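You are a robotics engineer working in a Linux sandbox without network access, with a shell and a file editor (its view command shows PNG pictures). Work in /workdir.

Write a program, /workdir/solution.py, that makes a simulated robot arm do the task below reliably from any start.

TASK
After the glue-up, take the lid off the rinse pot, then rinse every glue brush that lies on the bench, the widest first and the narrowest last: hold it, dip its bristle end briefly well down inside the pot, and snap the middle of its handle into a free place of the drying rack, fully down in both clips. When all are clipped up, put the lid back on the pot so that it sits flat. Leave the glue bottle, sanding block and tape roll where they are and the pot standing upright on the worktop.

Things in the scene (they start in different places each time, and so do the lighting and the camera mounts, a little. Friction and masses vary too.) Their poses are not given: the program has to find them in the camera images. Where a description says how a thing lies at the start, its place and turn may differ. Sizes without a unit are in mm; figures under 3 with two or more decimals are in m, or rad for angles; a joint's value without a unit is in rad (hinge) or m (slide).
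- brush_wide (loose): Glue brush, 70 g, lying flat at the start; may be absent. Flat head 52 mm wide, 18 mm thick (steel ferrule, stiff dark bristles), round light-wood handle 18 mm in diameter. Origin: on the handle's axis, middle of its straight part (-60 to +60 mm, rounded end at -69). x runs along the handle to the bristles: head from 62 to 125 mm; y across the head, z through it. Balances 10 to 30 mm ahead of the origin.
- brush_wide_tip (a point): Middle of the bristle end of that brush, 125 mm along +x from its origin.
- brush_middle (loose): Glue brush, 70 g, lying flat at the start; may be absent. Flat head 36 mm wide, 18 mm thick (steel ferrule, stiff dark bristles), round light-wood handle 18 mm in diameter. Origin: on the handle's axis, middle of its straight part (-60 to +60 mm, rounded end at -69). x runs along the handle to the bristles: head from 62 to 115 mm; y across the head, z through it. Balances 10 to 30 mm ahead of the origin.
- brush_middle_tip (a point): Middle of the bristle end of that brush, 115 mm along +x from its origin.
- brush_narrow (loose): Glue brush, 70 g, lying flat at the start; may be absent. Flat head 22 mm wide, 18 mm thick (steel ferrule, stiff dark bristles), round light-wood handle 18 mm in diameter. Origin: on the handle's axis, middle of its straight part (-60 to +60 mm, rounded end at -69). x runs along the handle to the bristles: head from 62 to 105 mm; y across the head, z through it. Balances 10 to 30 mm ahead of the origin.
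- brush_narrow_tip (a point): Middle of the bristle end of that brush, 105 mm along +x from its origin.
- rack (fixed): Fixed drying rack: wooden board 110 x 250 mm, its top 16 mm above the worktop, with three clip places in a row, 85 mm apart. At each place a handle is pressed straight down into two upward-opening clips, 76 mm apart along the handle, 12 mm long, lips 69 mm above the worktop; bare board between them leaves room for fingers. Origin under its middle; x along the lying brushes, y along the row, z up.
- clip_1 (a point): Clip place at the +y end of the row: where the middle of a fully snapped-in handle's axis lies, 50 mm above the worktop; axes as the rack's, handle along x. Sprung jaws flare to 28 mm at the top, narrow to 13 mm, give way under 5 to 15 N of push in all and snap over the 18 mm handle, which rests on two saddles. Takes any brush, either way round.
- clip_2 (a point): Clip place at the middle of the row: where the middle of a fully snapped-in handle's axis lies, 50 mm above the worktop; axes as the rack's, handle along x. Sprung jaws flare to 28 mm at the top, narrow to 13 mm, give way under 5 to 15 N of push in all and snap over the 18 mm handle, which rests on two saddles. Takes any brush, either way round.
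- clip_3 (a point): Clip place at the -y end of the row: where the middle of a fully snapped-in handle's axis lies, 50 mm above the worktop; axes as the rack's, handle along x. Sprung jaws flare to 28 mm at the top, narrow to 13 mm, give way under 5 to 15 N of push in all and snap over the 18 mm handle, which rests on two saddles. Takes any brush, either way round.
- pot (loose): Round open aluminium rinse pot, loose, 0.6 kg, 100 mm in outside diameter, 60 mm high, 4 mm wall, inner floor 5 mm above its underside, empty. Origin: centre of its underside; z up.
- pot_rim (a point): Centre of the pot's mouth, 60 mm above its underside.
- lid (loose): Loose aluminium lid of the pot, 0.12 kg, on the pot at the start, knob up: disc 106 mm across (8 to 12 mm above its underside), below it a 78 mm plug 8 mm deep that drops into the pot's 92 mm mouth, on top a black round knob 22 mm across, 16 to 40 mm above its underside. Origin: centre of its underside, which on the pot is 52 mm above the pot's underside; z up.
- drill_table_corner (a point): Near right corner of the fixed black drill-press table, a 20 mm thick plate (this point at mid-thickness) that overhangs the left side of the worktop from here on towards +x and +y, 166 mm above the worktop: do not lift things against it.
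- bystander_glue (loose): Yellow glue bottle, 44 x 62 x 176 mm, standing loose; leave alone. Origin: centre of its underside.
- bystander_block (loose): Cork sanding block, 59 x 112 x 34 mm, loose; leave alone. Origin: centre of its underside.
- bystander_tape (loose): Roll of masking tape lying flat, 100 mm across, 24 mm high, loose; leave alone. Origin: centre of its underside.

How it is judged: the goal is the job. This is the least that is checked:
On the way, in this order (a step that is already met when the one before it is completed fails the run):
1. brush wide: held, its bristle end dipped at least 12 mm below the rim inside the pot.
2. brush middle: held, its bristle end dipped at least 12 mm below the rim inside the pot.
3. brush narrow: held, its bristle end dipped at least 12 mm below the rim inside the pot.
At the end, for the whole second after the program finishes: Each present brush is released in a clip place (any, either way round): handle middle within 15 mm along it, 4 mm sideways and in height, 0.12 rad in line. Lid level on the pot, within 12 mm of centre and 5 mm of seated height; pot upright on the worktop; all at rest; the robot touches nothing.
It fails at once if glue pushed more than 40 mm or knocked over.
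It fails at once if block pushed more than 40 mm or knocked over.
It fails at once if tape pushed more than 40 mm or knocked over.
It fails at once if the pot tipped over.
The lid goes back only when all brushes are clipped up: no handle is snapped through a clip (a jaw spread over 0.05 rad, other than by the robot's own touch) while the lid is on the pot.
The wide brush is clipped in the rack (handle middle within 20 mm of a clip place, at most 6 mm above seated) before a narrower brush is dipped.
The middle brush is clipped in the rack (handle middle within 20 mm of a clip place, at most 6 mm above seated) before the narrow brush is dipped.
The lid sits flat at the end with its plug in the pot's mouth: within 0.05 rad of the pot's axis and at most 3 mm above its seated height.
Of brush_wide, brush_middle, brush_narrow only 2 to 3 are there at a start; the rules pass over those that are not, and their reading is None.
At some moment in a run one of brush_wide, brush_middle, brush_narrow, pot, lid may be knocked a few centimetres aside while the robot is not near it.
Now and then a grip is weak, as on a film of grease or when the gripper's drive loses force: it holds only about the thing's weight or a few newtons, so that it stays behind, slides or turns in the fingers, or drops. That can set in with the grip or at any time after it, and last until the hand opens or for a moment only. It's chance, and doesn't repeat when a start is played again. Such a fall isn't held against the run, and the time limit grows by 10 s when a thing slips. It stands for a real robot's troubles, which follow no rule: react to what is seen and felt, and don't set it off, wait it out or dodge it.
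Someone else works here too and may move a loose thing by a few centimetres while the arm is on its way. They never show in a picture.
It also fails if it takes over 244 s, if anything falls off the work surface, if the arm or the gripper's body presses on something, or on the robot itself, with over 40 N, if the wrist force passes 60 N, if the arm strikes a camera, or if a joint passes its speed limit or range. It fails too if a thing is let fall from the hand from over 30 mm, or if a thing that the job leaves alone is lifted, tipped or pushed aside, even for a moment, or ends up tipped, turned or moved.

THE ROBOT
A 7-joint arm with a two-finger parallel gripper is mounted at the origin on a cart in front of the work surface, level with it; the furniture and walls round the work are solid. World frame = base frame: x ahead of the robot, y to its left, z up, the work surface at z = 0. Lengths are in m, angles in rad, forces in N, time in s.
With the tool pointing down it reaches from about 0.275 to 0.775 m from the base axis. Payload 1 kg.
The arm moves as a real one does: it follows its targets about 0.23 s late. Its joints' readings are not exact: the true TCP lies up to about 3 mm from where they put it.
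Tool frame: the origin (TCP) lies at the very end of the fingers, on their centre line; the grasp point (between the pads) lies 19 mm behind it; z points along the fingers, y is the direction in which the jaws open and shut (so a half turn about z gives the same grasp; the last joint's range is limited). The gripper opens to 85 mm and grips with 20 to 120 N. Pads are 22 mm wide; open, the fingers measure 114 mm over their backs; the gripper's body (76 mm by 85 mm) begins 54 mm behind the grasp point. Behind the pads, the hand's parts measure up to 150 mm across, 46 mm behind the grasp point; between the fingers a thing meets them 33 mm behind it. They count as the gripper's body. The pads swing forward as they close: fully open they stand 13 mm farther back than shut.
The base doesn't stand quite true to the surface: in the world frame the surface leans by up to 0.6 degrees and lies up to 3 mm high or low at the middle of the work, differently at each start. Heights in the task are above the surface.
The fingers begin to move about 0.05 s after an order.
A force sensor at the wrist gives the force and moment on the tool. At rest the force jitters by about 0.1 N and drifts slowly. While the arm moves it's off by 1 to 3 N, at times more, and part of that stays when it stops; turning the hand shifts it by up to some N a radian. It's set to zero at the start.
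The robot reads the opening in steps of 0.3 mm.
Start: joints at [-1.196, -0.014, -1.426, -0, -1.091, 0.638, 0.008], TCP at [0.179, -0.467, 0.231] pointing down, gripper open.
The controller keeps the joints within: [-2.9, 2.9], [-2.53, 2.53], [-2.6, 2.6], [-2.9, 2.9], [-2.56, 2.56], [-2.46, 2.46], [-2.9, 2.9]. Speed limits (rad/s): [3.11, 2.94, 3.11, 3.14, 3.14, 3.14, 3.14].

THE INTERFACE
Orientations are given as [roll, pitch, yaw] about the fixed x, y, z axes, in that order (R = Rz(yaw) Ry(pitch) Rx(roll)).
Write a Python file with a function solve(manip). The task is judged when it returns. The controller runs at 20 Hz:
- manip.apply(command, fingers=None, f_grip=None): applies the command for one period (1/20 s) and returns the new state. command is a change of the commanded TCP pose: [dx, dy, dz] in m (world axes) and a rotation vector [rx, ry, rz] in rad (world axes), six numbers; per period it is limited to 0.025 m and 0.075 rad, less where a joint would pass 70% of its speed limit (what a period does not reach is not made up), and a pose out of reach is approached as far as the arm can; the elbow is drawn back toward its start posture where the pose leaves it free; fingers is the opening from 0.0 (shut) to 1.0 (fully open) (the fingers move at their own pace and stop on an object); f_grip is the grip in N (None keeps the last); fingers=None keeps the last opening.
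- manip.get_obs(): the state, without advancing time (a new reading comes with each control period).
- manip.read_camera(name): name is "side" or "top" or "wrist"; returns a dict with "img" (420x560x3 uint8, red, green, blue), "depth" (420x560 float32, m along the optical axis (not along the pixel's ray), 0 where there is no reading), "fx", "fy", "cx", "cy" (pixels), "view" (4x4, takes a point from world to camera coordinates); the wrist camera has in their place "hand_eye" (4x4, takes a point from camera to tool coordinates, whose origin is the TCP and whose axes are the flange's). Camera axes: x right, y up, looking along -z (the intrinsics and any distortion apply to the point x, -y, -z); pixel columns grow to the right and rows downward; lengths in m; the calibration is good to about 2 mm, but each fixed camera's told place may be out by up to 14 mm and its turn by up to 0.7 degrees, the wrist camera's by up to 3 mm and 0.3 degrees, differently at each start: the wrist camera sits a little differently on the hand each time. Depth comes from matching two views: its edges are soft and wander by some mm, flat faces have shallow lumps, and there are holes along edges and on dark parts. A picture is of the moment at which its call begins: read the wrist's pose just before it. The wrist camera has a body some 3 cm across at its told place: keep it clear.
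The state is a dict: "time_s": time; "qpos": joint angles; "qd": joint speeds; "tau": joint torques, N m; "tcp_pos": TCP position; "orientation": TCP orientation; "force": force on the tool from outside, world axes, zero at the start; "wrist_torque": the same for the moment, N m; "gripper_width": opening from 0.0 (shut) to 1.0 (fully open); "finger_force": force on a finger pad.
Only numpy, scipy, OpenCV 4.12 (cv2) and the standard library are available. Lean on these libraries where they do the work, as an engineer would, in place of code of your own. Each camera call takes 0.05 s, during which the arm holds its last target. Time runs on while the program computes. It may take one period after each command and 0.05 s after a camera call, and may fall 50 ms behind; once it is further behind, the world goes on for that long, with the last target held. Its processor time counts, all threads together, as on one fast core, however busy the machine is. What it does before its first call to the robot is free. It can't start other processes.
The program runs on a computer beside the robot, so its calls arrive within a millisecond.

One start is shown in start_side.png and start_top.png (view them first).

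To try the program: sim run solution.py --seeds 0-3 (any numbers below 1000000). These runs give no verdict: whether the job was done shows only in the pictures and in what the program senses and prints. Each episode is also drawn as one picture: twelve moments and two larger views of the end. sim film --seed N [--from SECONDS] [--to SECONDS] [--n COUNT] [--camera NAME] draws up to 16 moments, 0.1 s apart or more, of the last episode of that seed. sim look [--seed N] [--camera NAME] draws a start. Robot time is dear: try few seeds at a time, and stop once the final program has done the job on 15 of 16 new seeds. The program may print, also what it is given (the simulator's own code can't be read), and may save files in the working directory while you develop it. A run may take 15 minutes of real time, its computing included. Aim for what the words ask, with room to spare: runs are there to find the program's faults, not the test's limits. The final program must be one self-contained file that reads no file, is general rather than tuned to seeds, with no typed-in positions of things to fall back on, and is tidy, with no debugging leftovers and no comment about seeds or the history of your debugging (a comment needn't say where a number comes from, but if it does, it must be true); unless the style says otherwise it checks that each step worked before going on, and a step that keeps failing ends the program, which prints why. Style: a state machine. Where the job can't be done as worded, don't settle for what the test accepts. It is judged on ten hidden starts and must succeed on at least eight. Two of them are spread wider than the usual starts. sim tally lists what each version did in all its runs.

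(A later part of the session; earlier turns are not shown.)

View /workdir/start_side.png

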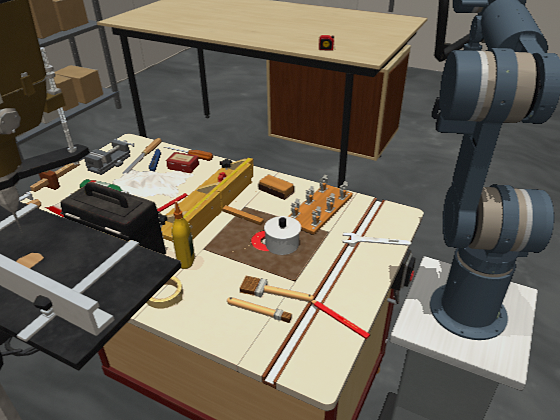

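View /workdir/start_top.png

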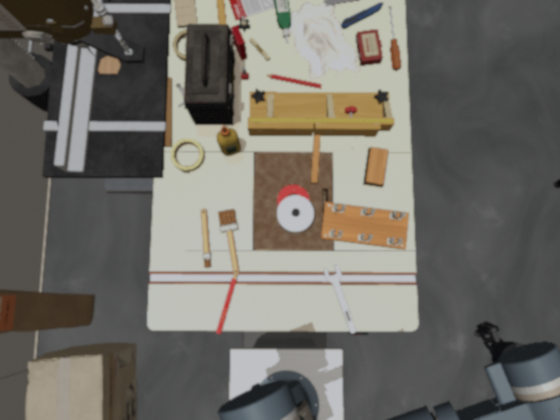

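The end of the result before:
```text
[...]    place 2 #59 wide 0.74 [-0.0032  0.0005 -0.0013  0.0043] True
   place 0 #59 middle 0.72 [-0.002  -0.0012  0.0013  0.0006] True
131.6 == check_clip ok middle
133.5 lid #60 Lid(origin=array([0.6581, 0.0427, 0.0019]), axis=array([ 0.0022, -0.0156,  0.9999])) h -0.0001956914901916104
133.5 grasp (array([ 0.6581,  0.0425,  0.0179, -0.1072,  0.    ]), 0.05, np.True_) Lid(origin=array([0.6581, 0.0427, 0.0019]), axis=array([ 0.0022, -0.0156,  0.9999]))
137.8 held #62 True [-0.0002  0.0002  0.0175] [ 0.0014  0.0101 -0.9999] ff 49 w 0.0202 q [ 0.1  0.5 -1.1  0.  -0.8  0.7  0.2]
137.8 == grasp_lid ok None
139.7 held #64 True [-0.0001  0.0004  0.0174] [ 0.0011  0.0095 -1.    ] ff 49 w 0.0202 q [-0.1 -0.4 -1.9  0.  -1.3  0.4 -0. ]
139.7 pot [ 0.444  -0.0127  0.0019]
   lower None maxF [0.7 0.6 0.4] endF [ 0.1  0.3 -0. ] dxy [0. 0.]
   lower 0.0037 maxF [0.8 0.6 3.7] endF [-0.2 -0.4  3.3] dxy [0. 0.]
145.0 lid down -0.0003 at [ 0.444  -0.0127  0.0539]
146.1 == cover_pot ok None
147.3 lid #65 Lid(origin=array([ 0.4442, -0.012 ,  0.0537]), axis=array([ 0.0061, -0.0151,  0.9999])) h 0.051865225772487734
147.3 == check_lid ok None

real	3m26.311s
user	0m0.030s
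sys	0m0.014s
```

View /workdir/pics/film_15_0.png

```bash
cd /workdir; ls -la r; wc -l solution.py; a=$(sim film --seed 0 --from 43.8 --to 48.6 --n 12 | grep -o '/work.*png'); b=$(sim film --seed 0 --from 59.8 --to 62.4 --n 8| grep -o '/work.*png'); c=$(sim film --seed 0 --from 90 --to 94 --n 8| grep -o '/work.*png'); cp $a a.png; cp $b b.png; cp $c c.png
```

View /workdir/a.png

View /workdir/b.png

View /workdir/c.png

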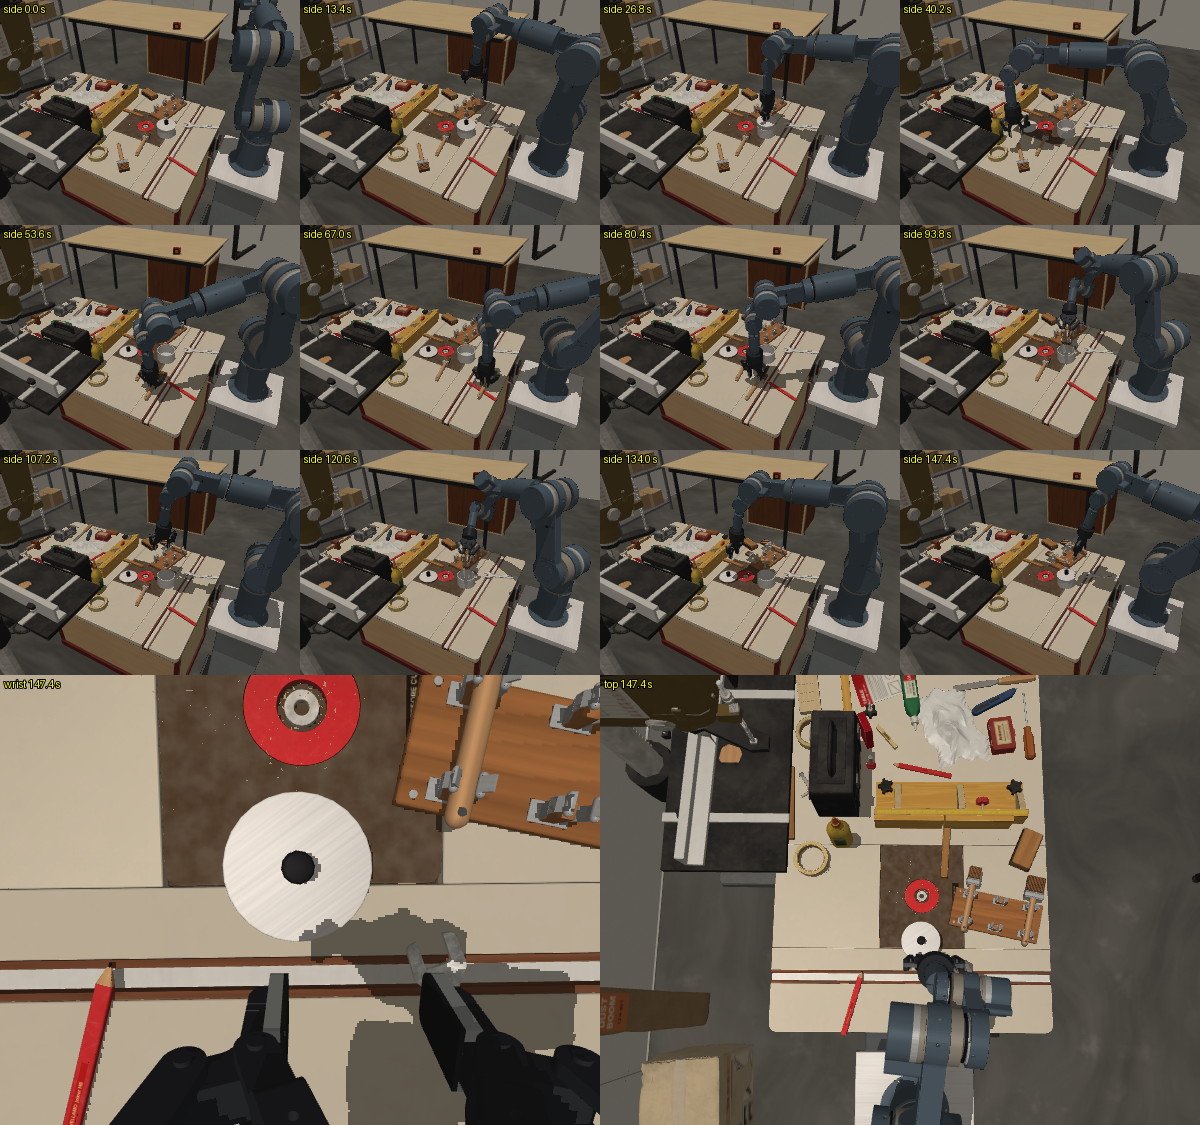

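```text
total 65556
drwxr-xr-x 2 agent agent     4096 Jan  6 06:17 .
drwxr-xr-x 5 agent agent     4096 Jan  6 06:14 ..
-rw-r--r-- 1 agent agent 67108864 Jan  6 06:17 42533.pk
-rw-r--r-- 1 agent agent     8945 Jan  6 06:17 42533.txt
1231 solution.py
```

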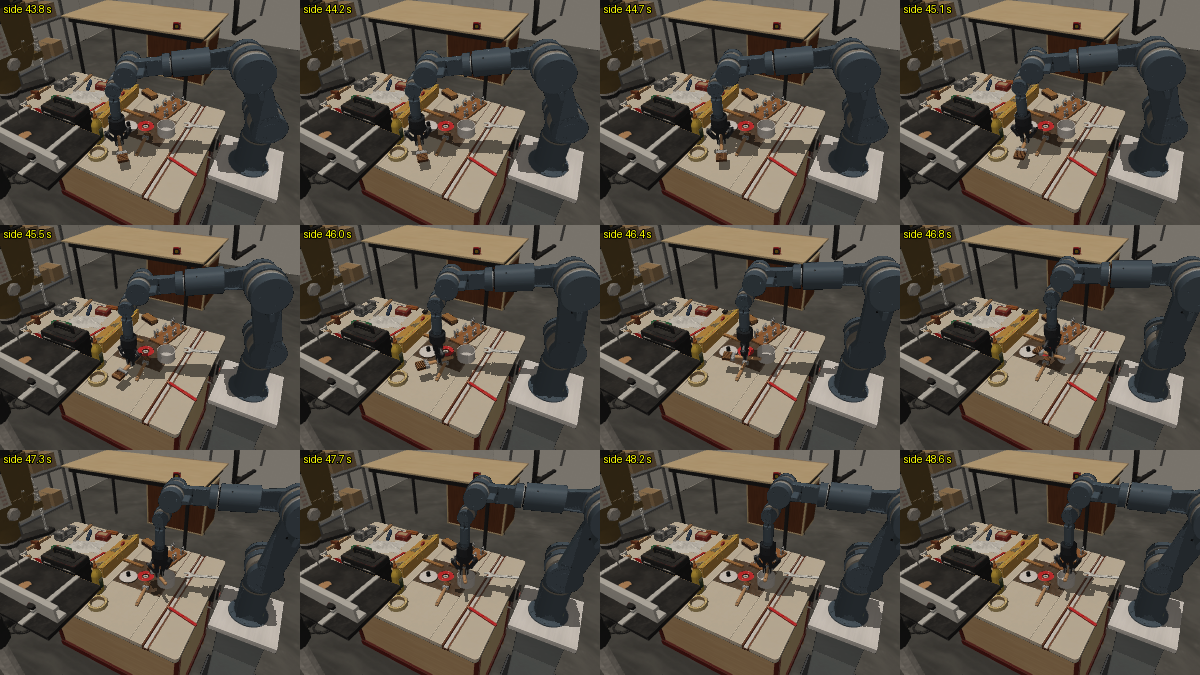

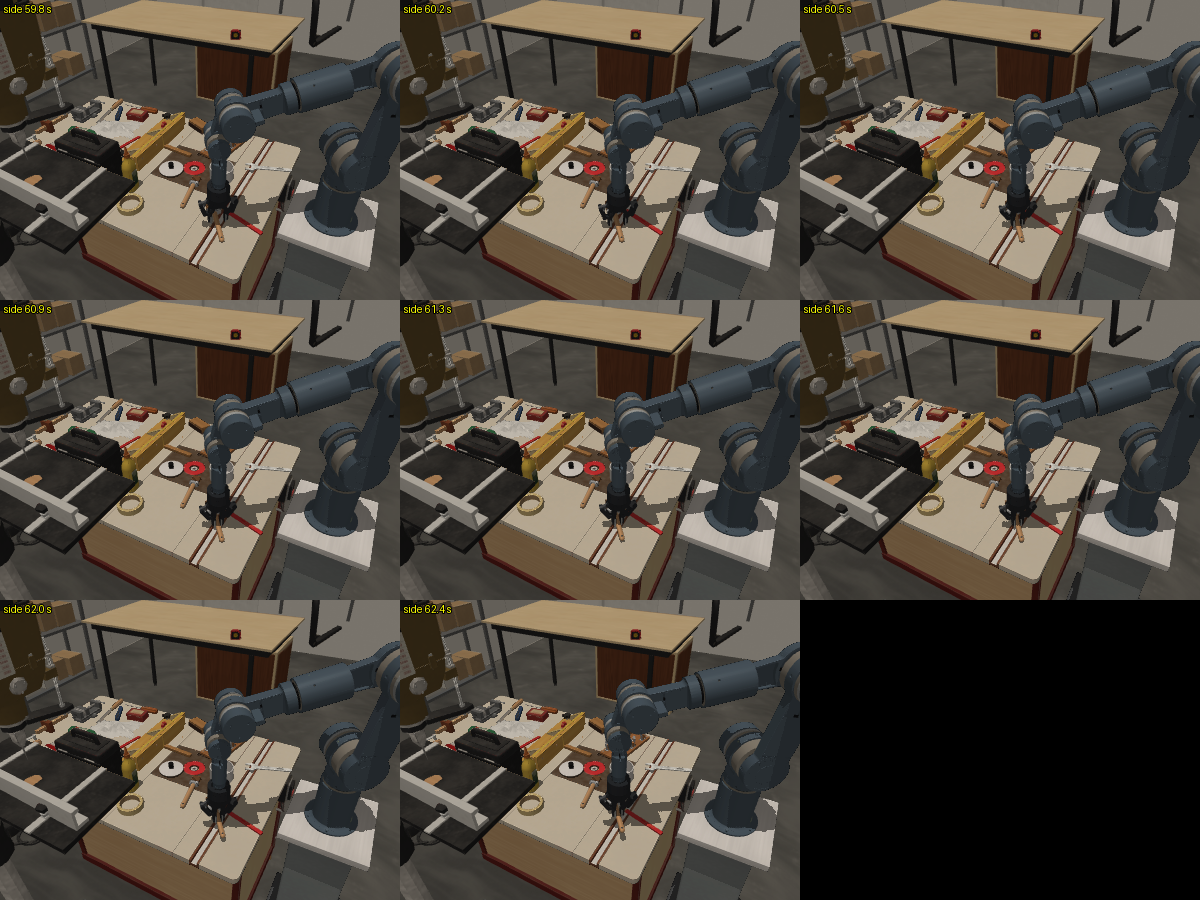

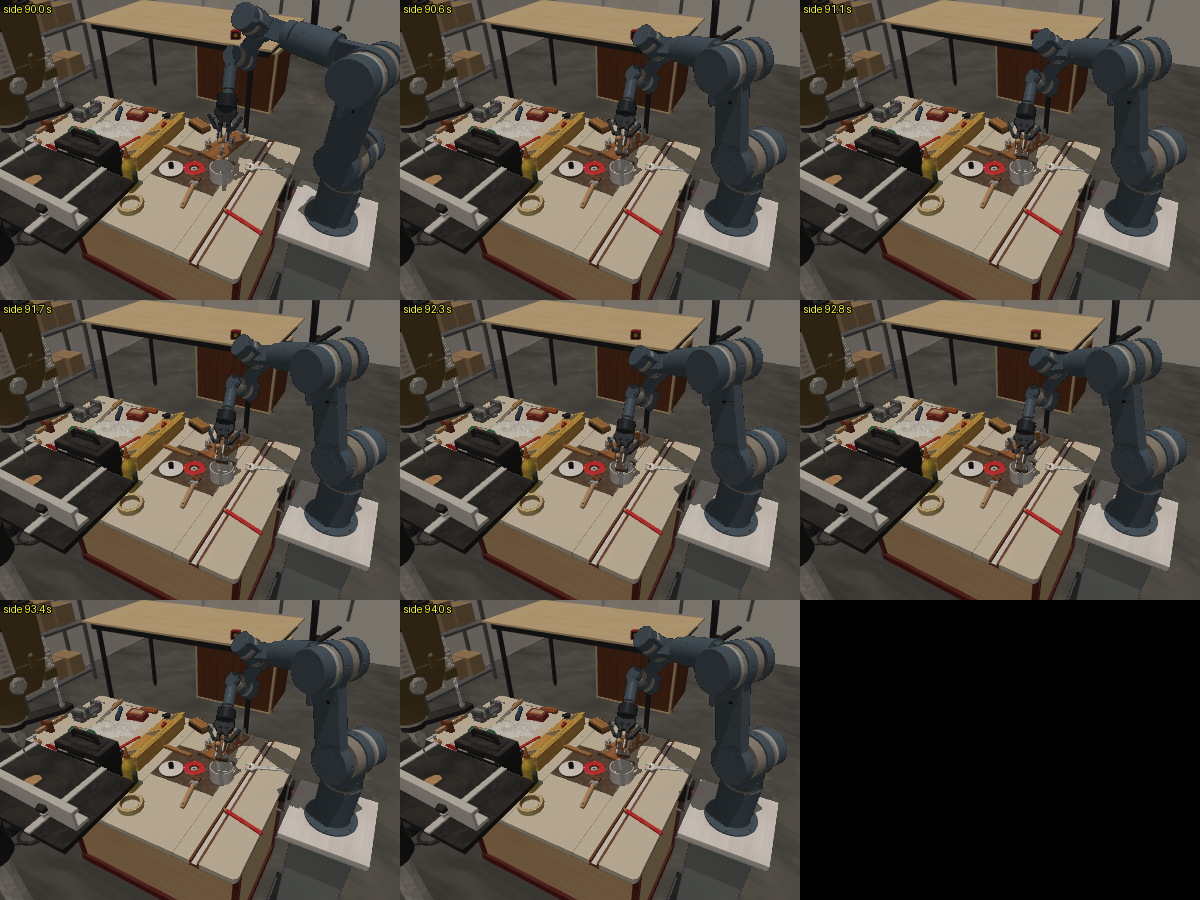

